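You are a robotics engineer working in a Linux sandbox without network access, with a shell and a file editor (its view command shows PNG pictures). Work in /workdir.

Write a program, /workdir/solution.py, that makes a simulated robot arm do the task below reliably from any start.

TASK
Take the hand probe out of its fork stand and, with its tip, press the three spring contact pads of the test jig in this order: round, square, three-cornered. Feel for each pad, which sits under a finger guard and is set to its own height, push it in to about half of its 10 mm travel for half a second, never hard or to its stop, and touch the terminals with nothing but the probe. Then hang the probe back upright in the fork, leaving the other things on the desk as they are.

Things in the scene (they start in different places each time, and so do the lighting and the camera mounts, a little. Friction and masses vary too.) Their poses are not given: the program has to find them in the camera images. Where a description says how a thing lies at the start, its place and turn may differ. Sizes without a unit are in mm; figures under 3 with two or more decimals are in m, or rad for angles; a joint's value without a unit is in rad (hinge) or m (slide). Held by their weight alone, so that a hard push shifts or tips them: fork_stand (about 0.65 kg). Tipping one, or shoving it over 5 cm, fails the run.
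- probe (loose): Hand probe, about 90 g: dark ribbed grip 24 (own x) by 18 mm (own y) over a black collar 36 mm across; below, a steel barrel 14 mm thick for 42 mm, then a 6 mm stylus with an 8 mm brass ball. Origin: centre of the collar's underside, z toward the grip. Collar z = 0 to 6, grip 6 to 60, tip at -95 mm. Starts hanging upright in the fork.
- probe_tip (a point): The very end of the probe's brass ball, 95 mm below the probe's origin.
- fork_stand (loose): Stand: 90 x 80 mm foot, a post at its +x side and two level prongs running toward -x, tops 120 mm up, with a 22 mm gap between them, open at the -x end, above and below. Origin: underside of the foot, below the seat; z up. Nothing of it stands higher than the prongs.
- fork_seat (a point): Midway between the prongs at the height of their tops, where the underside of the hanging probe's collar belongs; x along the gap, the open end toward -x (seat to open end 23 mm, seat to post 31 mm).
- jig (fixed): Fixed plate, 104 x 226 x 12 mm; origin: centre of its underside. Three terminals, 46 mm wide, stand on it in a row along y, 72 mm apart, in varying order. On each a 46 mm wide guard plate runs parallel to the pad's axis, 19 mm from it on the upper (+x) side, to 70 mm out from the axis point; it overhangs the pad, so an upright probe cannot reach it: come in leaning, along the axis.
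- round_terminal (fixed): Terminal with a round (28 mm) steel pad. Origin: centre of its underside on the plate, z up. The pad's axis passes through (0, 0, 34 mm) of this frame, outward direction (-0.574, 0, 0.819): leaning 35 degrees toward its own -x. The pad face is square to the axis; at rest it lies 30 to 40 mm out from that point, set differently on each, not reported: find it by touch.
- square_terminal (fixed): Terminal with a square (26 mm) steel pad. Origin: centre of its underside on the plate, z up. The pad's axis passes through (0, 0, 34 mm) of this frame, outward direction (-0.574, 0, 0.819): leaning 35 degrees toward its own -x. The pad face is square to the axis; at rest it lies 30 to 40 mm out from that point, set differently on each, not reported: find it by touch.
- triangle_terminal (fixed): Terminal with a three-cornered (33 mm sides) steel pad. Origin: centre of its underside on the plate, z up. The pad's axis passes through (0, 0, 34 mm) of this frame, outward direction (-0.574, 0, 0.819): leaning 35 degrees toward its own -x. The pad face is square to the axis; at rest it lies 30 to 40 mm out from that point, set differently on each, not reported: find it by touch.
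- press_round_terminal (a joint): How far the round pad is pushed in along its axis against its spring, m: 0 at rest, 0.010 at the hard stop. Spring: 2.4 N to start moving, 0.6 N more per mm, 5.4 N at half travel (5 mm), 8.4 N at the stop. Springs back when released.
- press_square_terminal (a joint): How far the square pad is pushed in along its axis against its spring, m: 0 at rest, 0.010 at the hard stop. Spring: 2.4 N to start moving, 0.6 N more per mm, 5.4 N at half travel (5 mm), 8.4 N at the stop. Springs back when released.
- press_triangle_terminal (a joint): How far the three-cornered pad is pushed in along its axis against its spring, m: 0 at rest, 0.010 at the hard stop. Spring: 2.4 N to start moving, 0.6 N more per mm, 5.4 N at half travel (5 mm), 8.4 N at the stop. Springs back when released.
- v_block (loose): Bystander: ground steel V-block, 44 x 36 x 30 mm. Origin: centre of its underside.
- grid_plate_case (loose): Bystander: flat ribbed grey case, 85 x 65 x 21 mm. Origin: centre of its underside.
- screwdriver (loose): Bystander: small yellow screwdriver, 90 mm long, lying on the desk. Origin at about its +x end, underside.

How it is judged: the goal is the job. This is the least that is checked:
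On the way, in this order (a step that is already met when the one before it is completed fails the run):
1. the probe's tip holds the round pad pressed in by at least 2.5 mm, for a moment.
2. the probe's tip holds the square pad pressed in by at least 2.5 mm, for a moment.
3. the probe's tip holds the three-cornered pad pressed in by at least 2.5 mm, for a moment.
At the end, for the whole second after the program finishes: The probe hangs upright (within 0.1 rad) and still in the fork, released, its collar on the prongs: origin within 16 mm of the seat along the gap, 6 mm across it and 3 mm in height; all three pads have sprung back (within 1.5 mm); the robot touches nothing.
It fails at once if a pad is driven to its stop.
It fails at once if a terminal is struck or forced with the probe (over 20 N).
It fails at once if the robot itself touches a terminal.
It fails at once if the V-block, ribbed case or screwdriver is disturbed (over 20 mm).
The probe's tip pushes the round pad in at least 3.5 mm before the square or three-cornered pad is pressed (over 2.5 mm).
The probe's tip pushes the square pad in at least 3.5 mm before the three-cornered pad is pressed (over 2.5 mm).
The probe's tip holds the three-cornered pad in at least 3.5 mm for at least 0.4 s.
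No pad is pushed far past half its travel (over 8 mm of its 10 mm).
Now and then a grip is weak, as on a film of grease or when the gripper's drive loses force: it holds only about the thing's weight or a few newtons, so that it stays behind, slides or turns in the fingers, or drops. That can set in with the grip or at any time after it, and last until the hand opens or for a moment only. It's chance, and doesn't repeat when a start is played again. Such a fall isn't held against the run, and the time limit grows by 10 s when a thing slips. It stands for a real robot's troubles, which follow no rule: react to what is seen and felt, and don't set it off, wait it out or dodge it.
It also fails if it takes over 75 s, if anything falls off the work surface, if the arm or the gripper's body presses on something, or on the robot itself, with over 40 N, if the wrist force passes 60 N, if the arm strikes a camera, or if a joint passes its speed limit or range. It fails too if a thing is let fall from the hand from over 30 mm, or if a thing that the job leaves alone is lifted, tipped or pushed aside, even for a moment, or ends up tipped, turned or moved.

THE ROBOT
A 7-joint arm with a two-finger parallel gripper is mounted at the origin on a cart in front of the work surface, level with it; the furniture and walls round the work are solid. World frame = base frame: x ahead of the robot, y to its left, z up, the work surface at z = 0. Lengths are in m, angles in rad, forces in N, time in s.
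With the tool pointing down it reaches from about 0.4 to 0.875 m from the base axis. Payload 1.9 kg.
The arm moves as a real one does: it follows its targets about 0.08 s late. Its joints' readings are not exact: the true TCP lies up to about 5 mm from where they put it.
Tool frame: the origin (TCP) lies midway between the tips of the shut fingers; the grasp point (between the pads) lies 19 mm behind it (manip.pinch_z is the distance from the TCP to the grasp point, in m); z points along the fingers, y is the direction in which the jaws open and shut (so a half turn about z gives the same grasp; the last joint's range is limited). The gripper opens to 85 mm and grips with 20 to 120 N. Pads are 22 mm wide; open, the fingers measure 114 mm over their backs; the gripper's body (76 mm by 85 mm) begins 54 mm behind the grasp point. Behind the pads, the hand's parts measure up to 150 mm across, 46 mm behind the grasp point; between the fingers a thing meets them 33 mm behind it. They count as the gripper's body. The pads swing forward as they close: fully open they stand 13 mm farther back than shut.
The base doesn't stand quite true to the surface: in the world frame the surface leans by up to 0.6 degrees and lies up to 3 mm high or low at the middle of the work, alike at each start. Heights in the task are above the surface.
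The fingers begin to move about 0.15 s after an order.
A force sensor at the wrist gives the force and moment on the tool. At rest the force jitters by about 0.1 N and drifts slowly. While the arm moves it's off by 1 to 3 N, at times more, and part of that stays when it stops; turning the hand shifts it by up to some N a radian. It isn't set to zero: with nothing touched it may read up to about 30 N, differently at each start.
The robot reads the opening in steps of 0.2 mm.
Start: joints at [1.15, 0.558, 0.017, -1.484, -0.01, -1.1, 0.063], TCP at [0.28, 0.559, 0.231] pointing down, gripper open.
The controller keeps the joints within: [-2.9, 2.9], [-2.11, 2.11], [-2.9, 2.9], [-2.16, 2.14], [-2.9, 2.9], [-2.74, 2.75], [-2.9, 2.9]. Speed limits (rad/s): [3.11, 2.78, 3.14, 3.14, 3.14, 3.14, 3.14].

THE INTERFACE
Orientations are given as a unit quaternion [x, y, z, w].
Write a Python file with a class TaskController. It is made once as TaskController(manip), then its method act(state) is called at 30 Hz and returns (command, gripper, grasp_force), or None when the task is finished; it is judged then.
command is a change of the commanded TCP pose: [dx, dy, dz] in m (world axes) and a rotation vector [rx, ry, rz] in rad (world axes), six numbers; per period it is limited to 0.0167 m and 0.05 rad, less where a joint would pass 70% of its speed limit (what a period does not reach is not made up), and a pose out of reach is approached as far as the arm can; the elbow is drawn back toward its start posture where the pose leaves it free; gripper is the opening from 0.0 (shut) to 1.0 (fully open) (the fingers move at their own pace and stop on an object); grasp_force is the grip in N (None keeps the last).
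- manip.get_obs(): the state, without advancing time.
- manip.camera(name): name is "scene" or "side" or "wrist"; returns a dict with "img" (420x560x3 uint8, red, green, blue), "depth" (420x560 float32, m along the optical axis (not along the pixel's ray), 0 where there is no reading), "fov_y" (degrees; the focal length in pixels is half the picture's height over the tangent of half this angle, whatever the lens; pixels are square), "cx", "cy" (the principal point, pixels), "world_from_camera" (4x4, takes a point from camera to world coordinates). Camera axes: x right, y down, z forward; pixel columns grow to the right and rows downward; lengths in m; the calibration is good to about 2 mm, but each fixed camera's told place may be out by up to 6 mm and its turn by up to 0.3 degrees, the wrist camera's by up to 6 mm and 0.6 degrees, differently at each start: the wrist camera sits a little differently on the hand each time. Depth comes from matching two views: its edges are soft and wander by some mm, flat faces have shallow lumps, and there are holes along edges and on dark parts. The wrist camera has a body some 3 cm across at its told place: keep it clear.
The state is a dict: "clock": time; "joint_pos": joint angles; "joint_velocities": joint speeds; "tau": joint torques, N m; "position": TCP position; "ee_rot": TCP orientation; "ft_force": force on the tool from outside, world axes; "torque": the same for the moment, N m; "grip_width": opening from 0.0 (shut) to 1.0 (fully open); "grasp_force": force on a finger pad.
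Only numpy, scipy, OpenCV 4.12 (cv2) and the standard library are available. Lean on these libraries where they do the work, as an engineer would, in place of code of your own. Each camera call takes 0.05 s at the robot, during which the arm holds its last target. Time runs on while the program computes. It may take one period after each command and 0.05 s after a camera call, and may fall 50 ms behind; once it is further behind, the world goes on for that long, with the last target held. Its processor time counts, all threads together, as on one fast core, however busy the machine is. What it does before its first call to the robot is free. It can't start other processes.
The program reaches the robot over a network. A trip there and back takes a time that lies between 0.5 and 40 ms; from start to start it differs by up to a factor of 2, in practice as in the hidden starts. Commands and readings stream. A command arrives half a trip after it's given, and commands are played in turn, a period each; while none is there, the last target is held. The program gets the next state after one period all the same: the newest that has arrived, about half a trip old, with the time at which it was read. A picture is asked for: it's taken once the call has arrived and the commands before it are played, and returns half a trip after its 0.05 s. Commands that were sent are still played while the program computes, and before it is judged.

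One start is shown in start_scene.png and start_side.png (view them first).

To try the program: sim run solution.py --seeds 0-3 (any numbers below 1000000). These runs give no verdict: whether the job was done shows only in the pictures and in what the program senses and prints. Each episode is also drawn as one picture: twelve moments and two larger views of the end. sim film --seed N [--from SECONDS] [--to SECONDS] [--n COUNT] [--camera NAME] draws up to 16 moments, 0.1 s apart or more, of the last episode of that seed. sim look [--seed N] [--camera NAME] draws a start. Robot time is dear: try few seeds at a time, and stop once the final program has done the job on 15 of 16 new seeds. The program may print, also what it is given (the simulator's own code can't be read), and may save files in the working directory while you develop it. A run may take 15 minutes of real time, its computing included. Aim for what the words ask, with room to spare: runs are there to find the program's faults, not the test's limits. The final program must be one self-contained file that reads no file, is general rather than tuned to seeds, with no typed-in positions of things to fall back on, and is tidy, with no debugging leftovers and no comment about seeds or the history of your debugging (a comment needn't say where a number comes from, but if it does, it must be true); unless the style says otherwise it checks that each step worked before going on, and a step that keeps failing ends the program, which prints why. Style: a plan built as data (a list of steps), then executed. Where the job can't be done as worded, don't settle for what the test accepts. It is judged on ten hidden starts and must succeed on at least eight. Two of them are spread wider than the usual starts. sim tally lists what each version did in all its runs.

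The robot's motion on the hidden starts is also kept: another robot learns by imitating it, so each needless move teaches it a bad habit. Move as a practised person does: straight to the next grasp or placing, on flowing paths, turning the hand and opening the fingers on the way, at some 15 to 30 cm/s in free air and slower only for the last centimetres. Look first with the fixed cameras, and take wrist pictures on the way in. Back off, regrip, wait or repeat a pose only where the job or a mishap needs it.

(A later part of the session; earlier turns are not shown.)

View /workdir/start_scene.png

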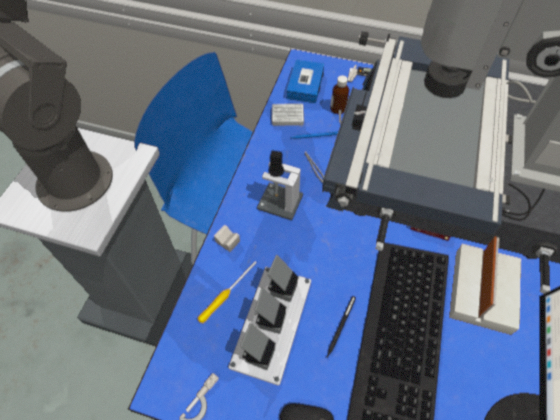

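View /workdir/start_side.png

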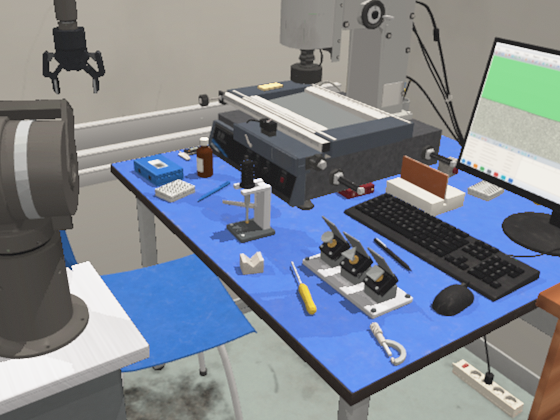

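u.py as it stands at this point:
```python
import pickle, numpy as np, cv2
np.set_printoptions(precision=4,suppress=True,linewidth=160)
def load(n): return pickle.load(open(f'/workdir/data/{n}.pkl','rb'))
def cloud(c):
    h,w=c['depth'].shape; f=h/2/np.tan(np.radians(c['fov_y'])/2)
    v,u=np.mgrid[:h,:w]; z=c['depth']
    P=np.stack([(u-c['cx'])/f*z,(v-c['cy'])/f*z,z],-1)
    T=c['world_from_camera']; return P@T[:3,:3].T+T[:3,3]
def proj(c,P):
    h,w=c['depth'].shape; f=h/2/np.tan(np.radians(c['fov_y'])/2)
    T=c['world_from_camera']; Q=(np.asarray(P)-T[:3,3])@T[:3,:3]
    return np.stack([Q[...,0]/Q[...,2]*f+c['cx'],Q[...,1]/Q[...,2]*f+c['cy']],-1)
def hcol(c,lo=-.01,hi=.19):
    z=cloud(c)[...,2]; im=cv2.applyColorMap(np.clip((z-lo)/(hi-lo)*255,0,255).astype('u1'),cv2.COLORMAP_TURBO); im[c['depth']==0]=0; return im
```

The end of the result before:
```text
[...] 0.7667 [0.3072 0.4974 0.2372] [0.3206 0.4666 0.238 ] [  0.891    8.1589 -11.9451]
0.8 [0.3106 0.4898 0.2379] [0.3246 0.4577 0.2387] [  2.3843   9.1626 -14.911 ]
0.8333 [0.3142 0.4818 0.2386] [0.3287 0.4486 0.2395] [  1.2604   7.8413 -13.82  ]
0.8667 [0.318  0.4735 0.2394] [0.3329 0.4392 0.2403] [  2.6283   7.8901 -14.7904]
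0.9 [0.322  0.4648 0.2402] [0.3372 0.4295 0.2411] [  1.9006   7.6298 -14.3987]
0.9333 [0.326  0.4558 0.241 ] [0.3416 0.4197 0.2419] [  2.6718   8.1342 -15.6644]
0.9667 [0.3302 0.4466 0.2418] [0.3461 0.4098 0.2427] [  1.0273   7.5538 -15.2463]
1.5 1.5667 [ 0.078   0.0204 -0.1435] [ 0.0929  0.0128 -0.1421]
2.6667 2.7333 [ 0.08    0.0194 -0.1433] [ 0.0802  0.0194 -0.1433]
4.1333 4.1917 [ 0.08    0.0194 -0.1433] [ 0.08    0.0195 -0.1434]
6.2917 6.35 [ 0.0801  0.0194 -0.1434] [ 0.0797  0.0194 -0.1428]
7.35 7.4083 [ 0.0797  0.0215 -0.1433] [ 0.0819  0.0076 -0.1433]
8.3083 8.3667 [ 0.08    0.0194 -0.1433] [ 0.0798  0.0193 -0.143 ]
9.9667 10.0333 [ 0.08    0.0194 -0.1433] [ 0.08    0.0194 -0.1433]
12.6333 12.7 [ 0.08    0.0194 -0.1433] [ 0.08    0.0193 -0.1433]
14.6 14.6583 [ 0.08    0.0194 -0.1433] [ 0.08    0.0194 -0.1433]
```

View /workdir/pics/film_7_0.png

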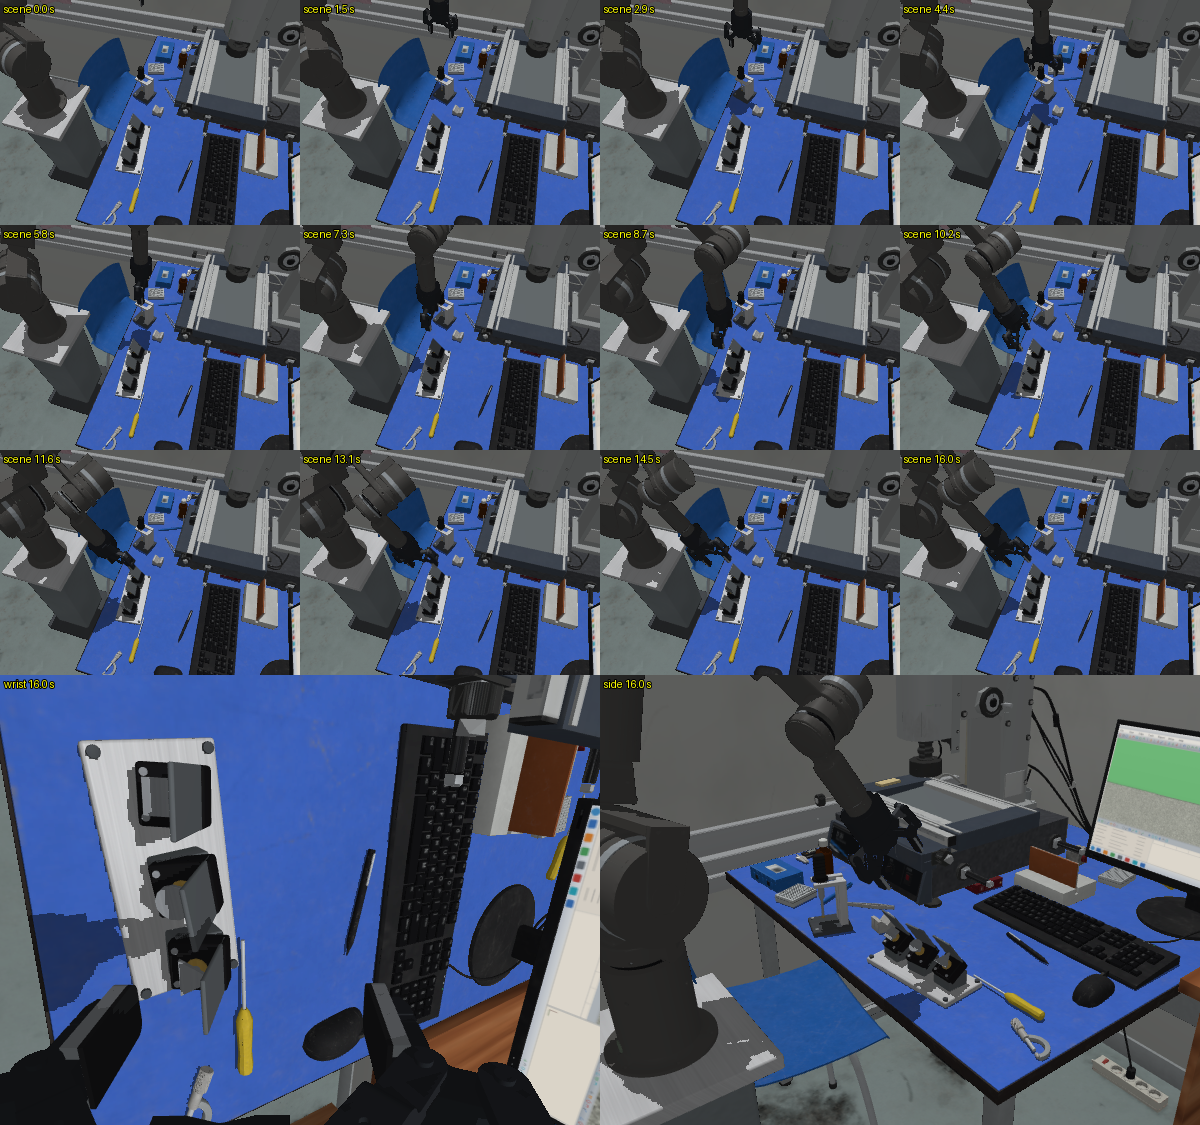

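```bash
cd /workdir; cat > t2.py <<'E'
from u import *
r=[]
for n,(x,y) in enumerate([(328,238),(293,260),(313,250),(287,255),(291,241),(336,246)]):
    c=load(f'cap{n}')['side']
    r.append(cv2.resize(c['img'][y-42:y+42,x-58:x+58,::-1],None,fx=6,fy=6,interpolation=cv2.INTER_NEAREST))
cv2.imwrite('a.png',np.vstack([np.hstack(r[:3]),np.hstack(r[3:])]))
c=load('cap1')['scene'];P=cloud(c).reshape(-1,3)
for y in np.arange(-.1,.6,.05):
    print(round(y,2),[ round(float(P[m,2].max()),2) if (m:=(abs(P[:,1]-y)<.025)&(abs(P[:,0]-x)<.01)).any() else None for x in np.arange(.56,.82,.02)])
E
python3 t2.py
```

View /workdir/a.png

```text
-0.1 [0.01, 0.01, 0.01, 0.01, 0.01, 0.01, 0.01, 0.01, 0.02, 0.01, 0.02, 0.02, 0.03]
-0.05 [0.01, 0.01, 0.01, 0.01, 0.01, 0.01, 0.01, 0.01, 0.01, 0.01, 0.02, 0.02, 0.03]
0.0 [0.01, 0.01, 0.01, 0.01, 0.17, 0.21, 0.22, 0.22, 0.22, 0.22, 0.21, 0.22, 0.22]
0.05 [0.01, 0.01, 0.17, 0.18, 0.18, 0.22, 0.22, 0.22, 0.22, 0.22, 0.22, 0.22, 0.22]
0.1 [0.01, 0.01, 0.18, 0.18, 0.18, 0.22, 0.22, 0.22, 0.22, 0.22, 0.22, 0.22, 0.22]
0.15 [0.01, 0.04, 0.17, 0.18, 0.18, 0.22, 0.22, 0.22, 0.22, 0.2, 0.2, 0.2, 0.2]
0.2 [0.01, 0.04, 0.17, 0.18, 0.21, 0.22, 0.22, 0.22, 0.22, 0.2, 0.5, 0.51, 0.51]
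0.25 [0.01, 0.05, 0.17, 0.19, 0.21, 0.22, 0.22, 0.22, 0.44, 0.49, 0.5, 0.37, 0.37]
0.3 [0.02, 0.04, 0.18, 0.18, 0.19, 0.22, 0.22, 0.22, 0.42, 0.45, 0.33, 0.33, 0.21]
0.35 [0.01, 0.04, 0.17, 0.18, 0.18, 0.22, 0.22, 0.22, 0.4, 0.42, 0.22, 0.22, 0.21]
0.4 [0.12, 0.11, 0.08, None, 0.14, 0.22, 0.22, 0.22, 0.22, 0.4, 0.23, None, None]
0.45 [0.11, 0.12, 0.22, 0.09, 0.13, 0.22, 0.22, 0.22, 0.22, 0.37, 0.22, None, None]
0.5 [None, 0.19, 0.22, 0.2, 0.19, 0.22, 0.22, 0.22, 0.22, 0.34, None, None, None]
0.55 [0.03, 0.02, 0.19, 0.06, 0.1, None, 0.19, 0.19, 0.2, 0.29, None, None, None]
```

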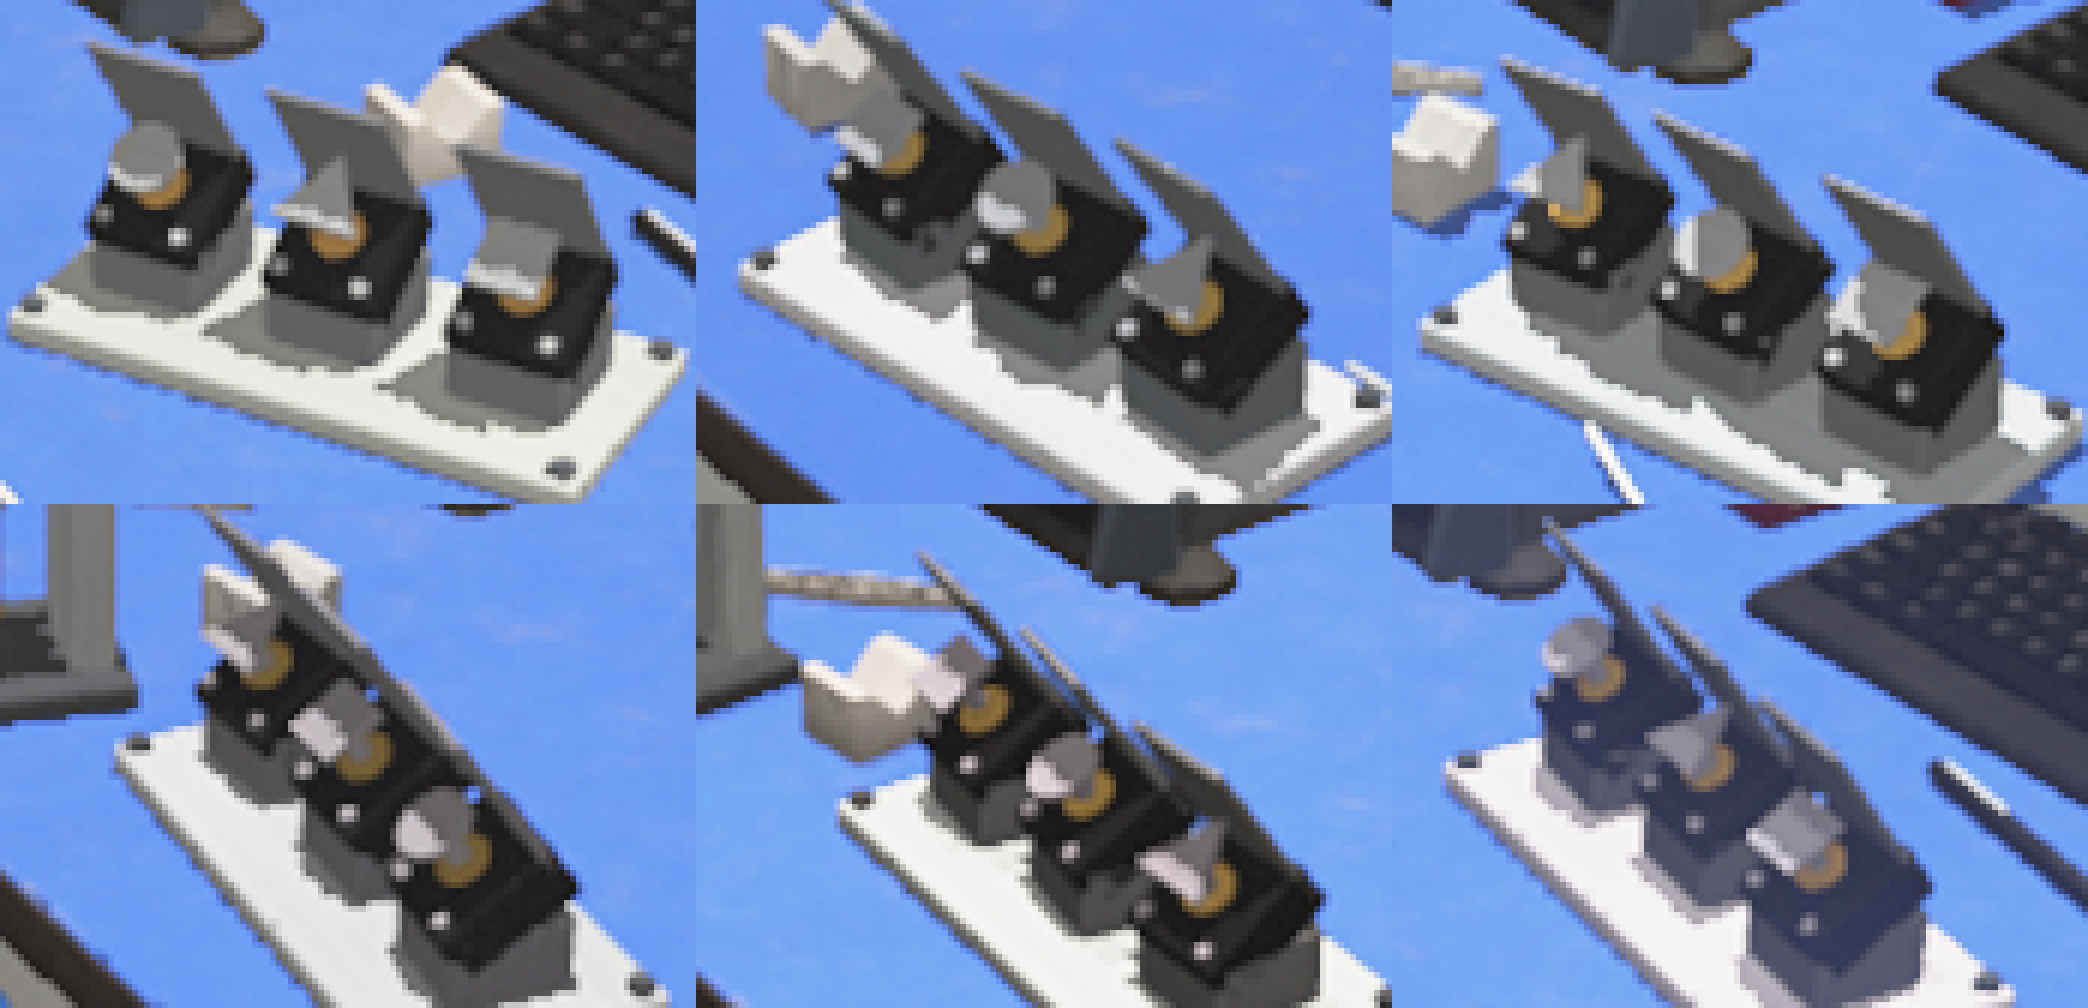

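```bash
cd /workdir; cat >> u.py <<'E'
def plot(P,C,ax,lim,s=5,grid=10):
    (a0,a1),(b0,b1)=lim; W,H=int((a1-a0)*s),int((b1-b0)*s); im=np.full((H,W,3),(235,255,235),'u1')
    for g in range(int(np.ceil(a0/grid))*grid,int(a1),grid):
        x=int((g-a0)*s); cv2.line(im,(x,0),(x,H),(200,200,200)); 
        if g%(2*grid)==0: cv2.putText(im,str(g),(x,H-4),0,.4,(0,0,255))
    for g in range(int(np.ceil(b0/grid))*grid,int(b1),grid):
        y=int((b1-g)*s); cv2.line(im,(0,y),(W,y),(200,200,200))
        if g%(2*grid)==0: cv2.putText(im,str(g),(0,y),0,.4,(0,0,255))
    x=((P[:,ax[0]]*1e3-a0)*s).astype(int); y=((b1-P[:,ax[1]]*1e3)*s).astype(int); m=(x>=0)&(x<W-1)&(y>=0)&(y<H-1)
    C=np.broadcast_to(C,(len(P),3))
    for dx in(0,1):
        for dy in(0,1): im[y[m]+dy,x[m]+dx]=C[m]
    return im
def hs(l):
    h=max(i.shape[0] for i in l); return np.hstack([np.pad(i,((0,h-i.shape[0]),(0,4),(0,0))) for i in l])
def vs(l):
    w=max(i.shape[1] for i in l); return np.vstack([np.pad(i,((0,4),(0,w-i.shape[1]),(0,0))) for i in l])
def rz(a): return np.array([[np.cos(a),-np.sin(a),0],[np.sin(a),np.cos(a),0],[0,0,1]])
def clean(c,t=.004):
    z=c['depth'];k=np.ones((3,3),'u1'); return (cv2.erode(z,k)>0)&(cv2.dilate(z,k)-cv2.erode(z,k)<t)
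E
cat > t3.py <<'E'
from u import *
from scipy.spatial.transform import Rotation as R
log,pics=load('ex')
def pts(ids):
    P=np.vstack([cloud(pics[i][0])[clean(pics[i][0],.007)] for i in ids]);C=np.vstack([pics[i][0]['img'][clean(pics[i][0],.007)][:,::-1] for i in ids]);return P,(C*.8).astype('u1')
P,C=pts([1,2,3])
z0=np.median(P[(abs(P[:,2])<.01)&(abs(P[:,0]-.45)<.1),2]);print(z0);P[:,2]-=z0
m=(np.hypot(P[:,0]-.43,P[:,1]-.17)<.08)&(P[:,2]>.004)&(P[:,2]<.19);P=P[m];C=C[m]
t=P[P[:,2]>.175];o=np.r_[np.median(t[:,:2],0),0];r=cv2.minAreaRect(P[(abs(P[:,2]-.12)<.002),:2].astype('f4'));print(o,r,cv2.minAreaRect(t[:,:2].astype('f4')))
yaw=np.radians((r[2]+45)%90-45);Q=(P-o)@rz(yaw);i=np.argsort(Q[:,2]);Q=Q[i];C=C[i]
cv2.imwrite('a.png',hs([plot(Q,C,(0,1),((-60,70),(-60,60))),plot(Q,C,(0,2),((-60,70),(-5,190))),plot(Q,C,(1,2),((-60,60),(-5,190)))]))
P,C=pts([5,6,7,8]);P[:,2]-=z0
m=(abs(P[:,0]-.48)<.075)&(abs(P[:,1]+.1)<.125)&(P[:,2]>.007)&(P[:,2]<.13);P=P[m];C=C[m]
t=P[(P[:,2]<.016)&(C.min(1)>120)];r=cv2.minAreaRect(t[:,:2].astype('f4'));print(r)
yaw=np.radians((r[2]+45)%90-45);Q=(P-[*r[0],0])@rz(yaw);i=np.argsort(Q[:,2]);Q=Q[i];C=C[i]
cv2.imwrite('b.png',hs([plot(Q,C,(0,1),((-70,70),(-125,125)),4),plot(Q,C,(0,2),((-70,70),(-5,130)),7)]))
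ims=[]
A=[];B=[]
for n in range(6):
    d=load(f'cap{n}');c=d['wrist'];st=d['st'];m=clean(c)&(c['depth']<.2)
    A.append((cloud(c)[m]-st['position'])@R.from_quat(st['ee_rot']).as_matrix());B.append(np.tile(cv2.applyColorMap(np.array([[n*50]],'u1'),cv2.COLORMAP_TURBO)[0],(m.sum(),1)))
cv2.imwrite('c.png',vs([hs([plot(a,b,(1,2),((-80,80),(-80,0)),5),plot(a[a[:,2]>-.04],b[a[:,2]>-.04],(1,0),((-80,80),(-30,30)),5)]) for a,b in list(zip(A,B))[:3]]))
E
python3 t3.py
```

View /workdir/a.png

View /workdir/b.png

View /workdir/c.png

```text
0.0016726377506609824
[0.4286 0.1833 0.    ] ((0.44187724590301514, 0.17865340411663055), (0.0497942678630352, 0.0739893764257431), 72.02435302734375) ((0.42685556411743164, 0.1839670091867447), (0.01770537719130516, 0.027216391637921333), 71.32855987548828)
((0.48672008514404297, -0.11315394937992096), (0.11179419606924057, 0.23890085518360138), 7.718996047973633)
```

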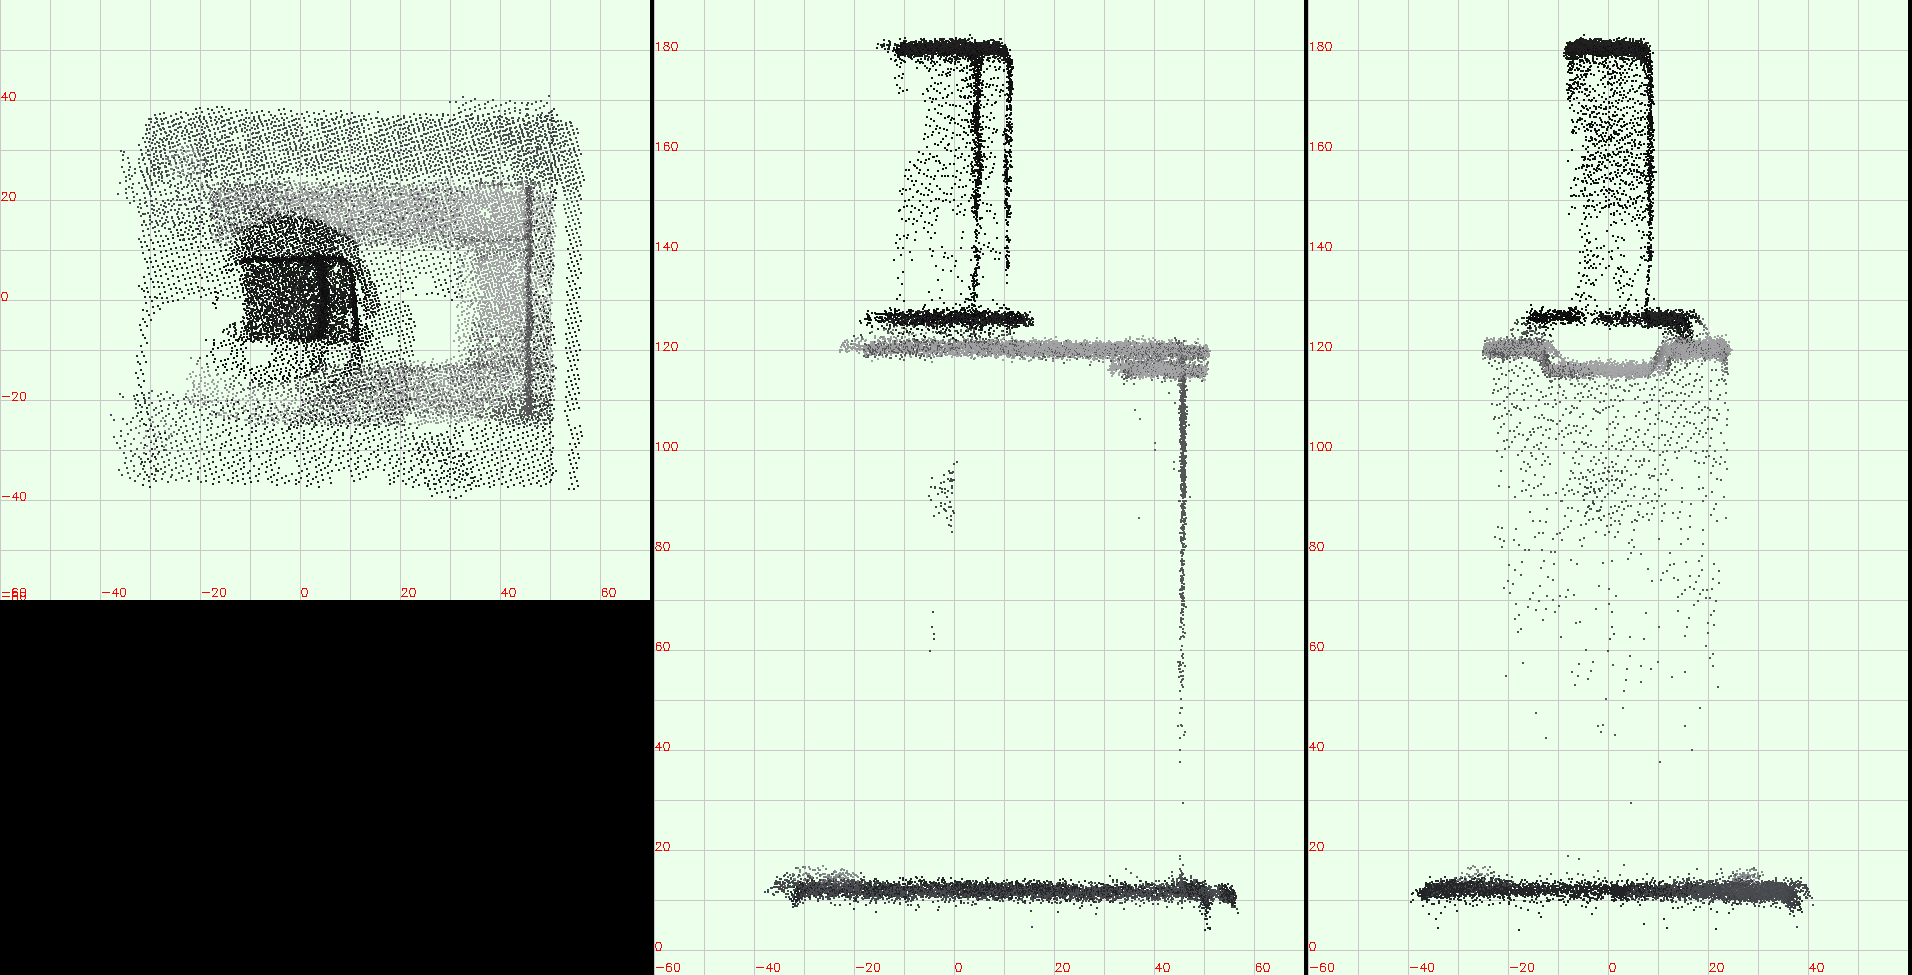

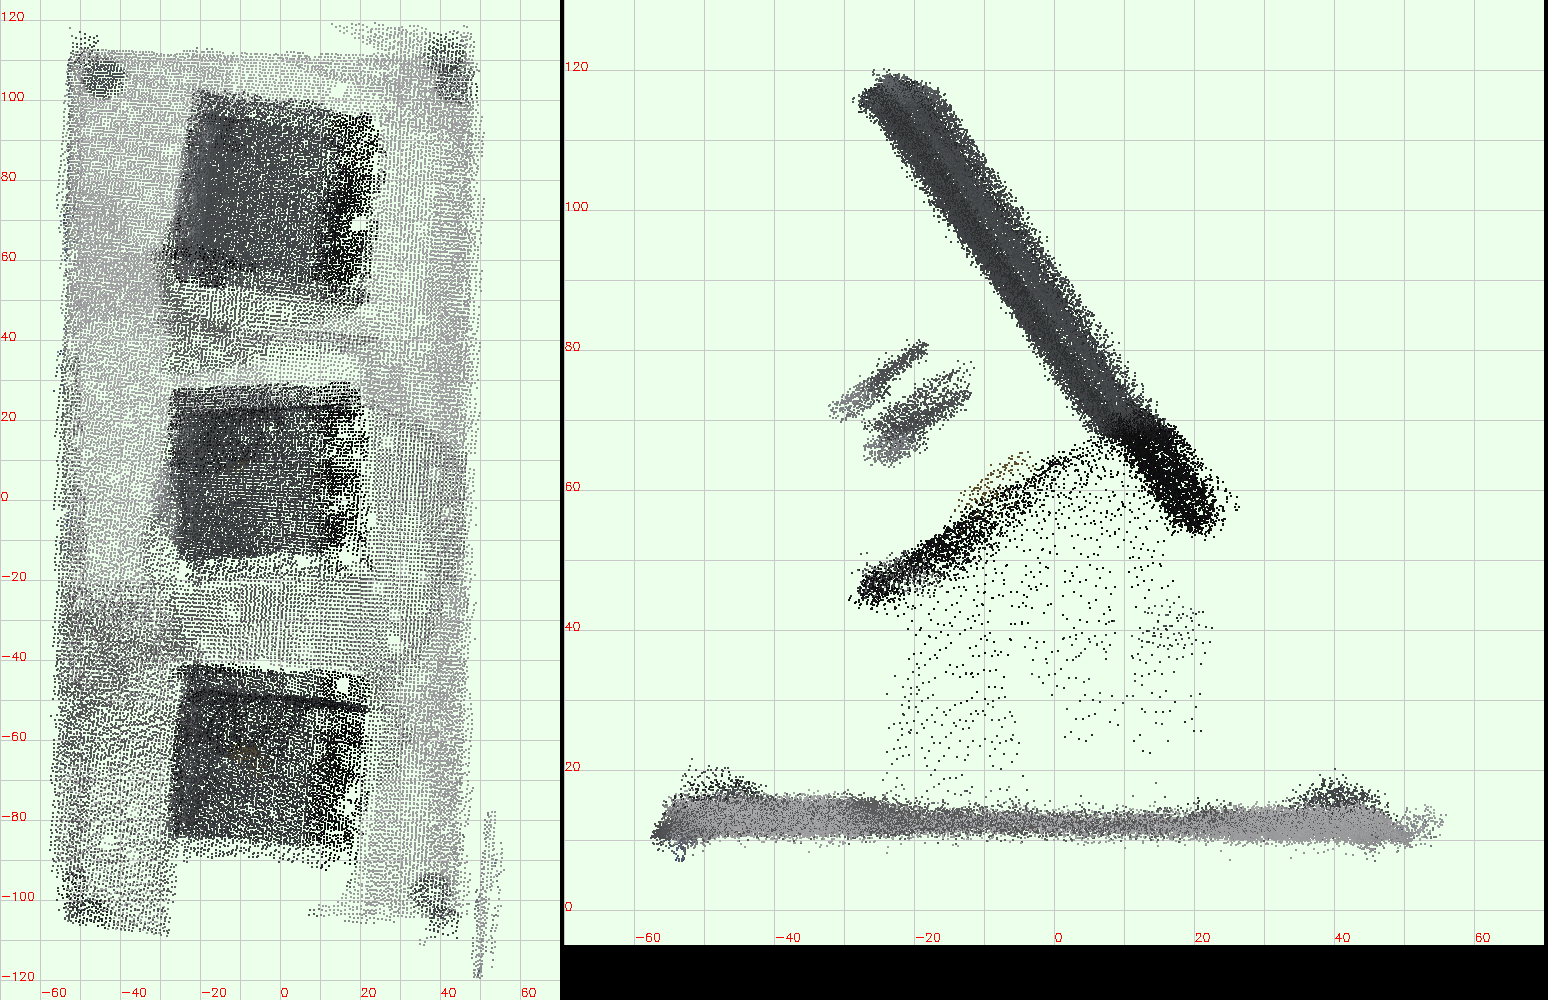

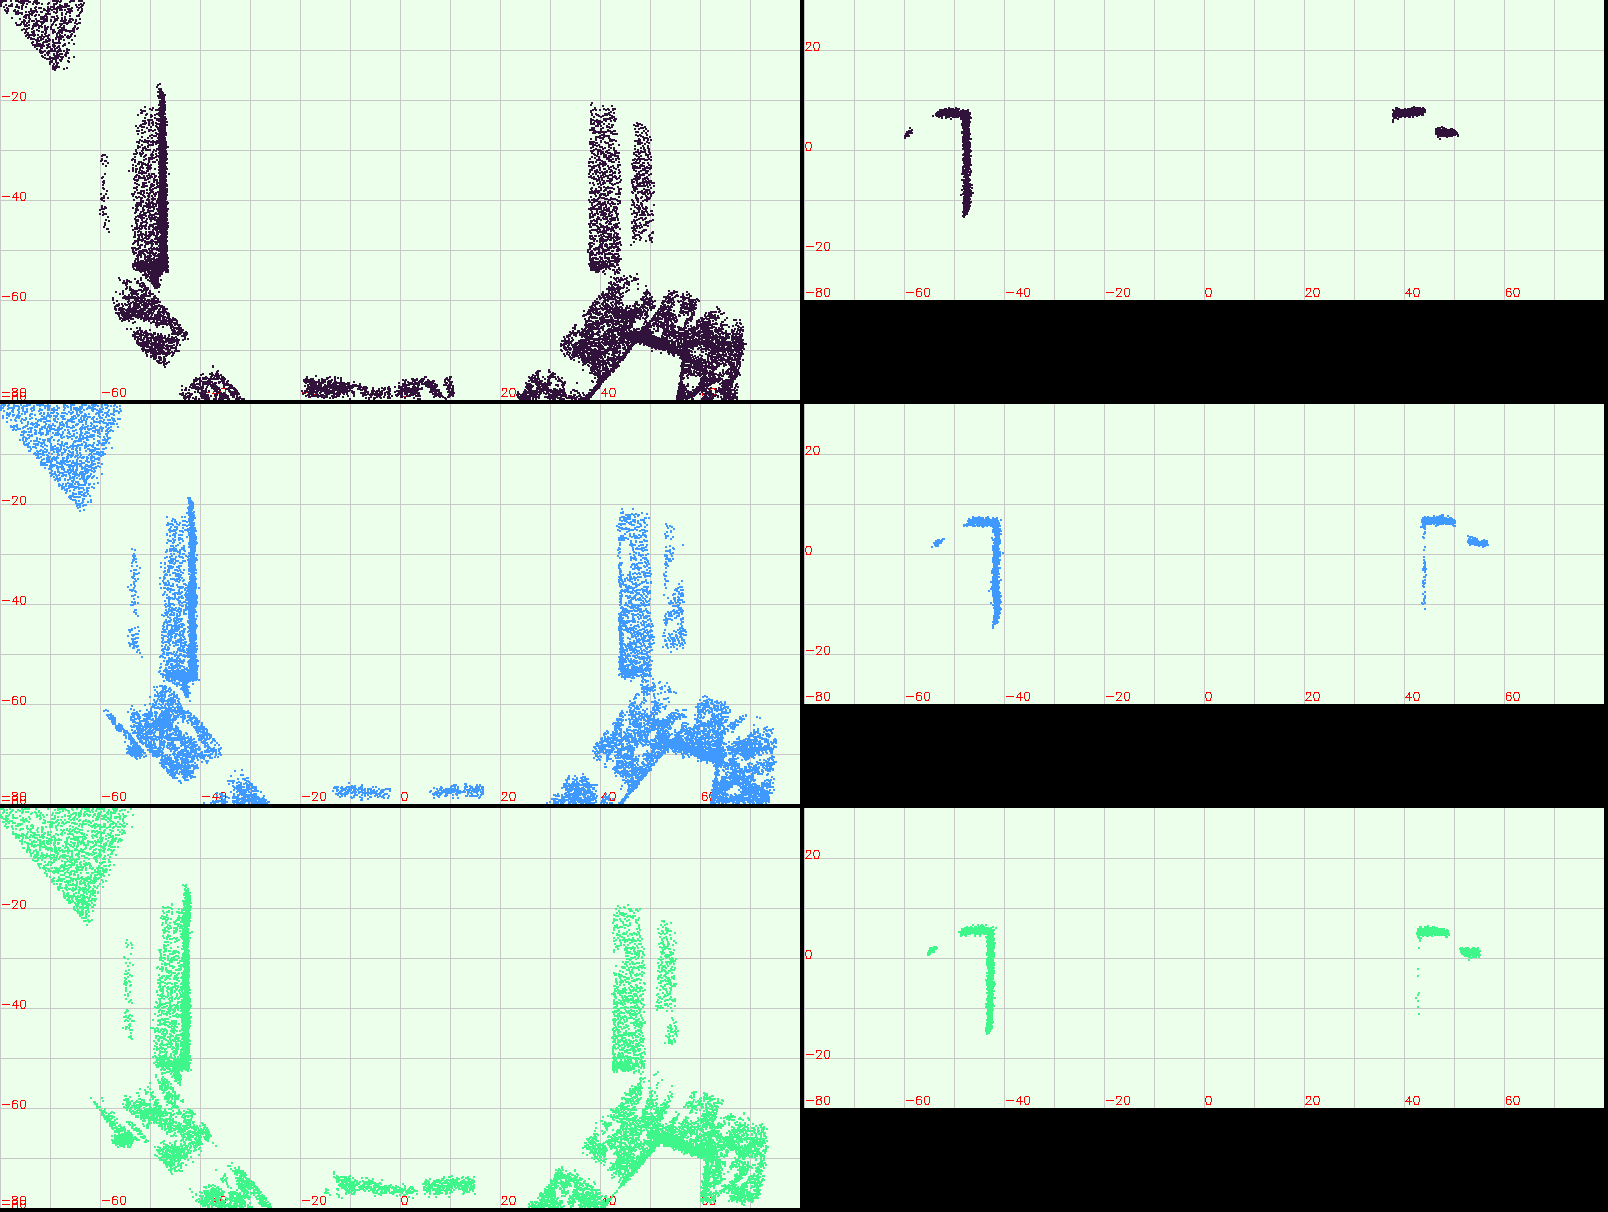

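```bash
cd /workdir; cat > t4.py <<'E'
from u import *
from scipy.spatial.transform import Rotation as R
def cal(c,st):
    m=clean(c)&(c['depth']<.2);P=(cloud(c)[m]-st['position'])@R.from_quat(st['ee_rot']).as_matrix()
    P=P[(P[:,2]>-.042)&(P[:,2]<0)&(abs(P[:,0])<.025)&(abs(P[:,1])<.07)]
    top=np.percentile(P[:,0],95); side=P[P[:,0]>top-.0015]
    inner=P[(P[:,1]<0)&(P[:,0]<top-.008)]
    y=np.median(inner[:,1]);f=P[abs(P[:,1]-y)<.0015]
    return np.array([np.median(side[:,0])-.011,y+.0425,np.percentile(f[:,2],99.5)+.013])
if __name__=='__main__':
  for n in range(6):
    d=load(f'cap{n}');print(cal(d['wrist'],d['st'])*1e3)
  log,pics=load('ex')
  for c,a,b in pics: print('p',cal(c,a)*1e3)
  e=cal(*pics[1][:2])
  def pts(i):
    c,a,b=pics[i];m=clean(c,.007);P=cloud(c)[m]-R.from_quat(a['ee_rot']).apply(e)
    z0=np.median(P[(abs(P[:,2])<.008)&(abs(P[:,0]-.47)<.1),2]);print(i,z0);P[:,2]-=z0
    return P,(c['img'][m][:,::-1]*.8).astype('u1')
  ims=[]
  for i in (4,5,7,8):
    P,C=pts(i)
    m=(abs(P[:,0]-.48)<.08)&(abs(P[:,1]+.11)<.135)&(P[:,2]>.007)&(P[:,2]<.13);P=P[m];C=C[m]
    t=P[(P[:,2]<.016)&(C.min(1)>120)];r=cv2.minAreaRect(t[:,:2].astype('f4'));print(r)
    Q=(P-[.487,-.116,.046])@rz(np.radians(6.5))
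    S=np.c_[Q@[.819,0,.574],Q[:,1],Q@[-.574,0,.819]]
    k=abs(Q[:,1])<.035
    ims.append(vs([plot(Q,C,(0,1),((-60,60),(-120,120)),3.5),plot(S[k],C[k],(0,2),((-40,40),(-30,80)),5)]))
  cv2.imwrite('a.png',hs(ims))
E
python3 t4.py
```

View /workdir/a.png

```text
[-3.5123 -5.0282 -5.1233]
[-4.4077  0.7963 -5.8759]
[-5.6059 -0.382  -3.0763]
[-0.635  -0.7048 -6.9383]
[ 3.1063  0.5807 -1.3307]
[-0.3994 -0.9616 -0.1076]
p [-6.5934  2.0449 -5.774 ]
p [-4.4891  0.8896 -5.7992]
p [-4.4155  0.8379 -5.5142]
p [-4.4098  0.8556 -5.4871]
p [-4.7523  2.9019 -5.6107]
p [-4.4126  0.8869 -5.601 ]
p [-4.4544  0.7915 -5.7677]
p [-4.4497  0.8231 -5.9108]
p [-4.5198  0.8318 -5.9272]
4 -0.0034270266189357383
((0.49162593483924866, -0.12206573784351349), (0.11004659533500671, 0.2614116966724396), 7.873894214630127)
5 -0.003235675416298894
((0.49204444885253906, -0.12328056991100311), (0.10480214655399323, 0.2601519525051117), 9.309931755065918)
7 -0.003062419680273108
((0.4892556369304657, -0.12370935082435608), (0.10740958899259567, 0.25854891538619995), 9.287820816040039)
8 -0.0017559251789828166
((0.4918726682662964, -0.12367458641529083), (0.11122620105743408, 0.25553494691848755), 6.6392436027526855)
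```

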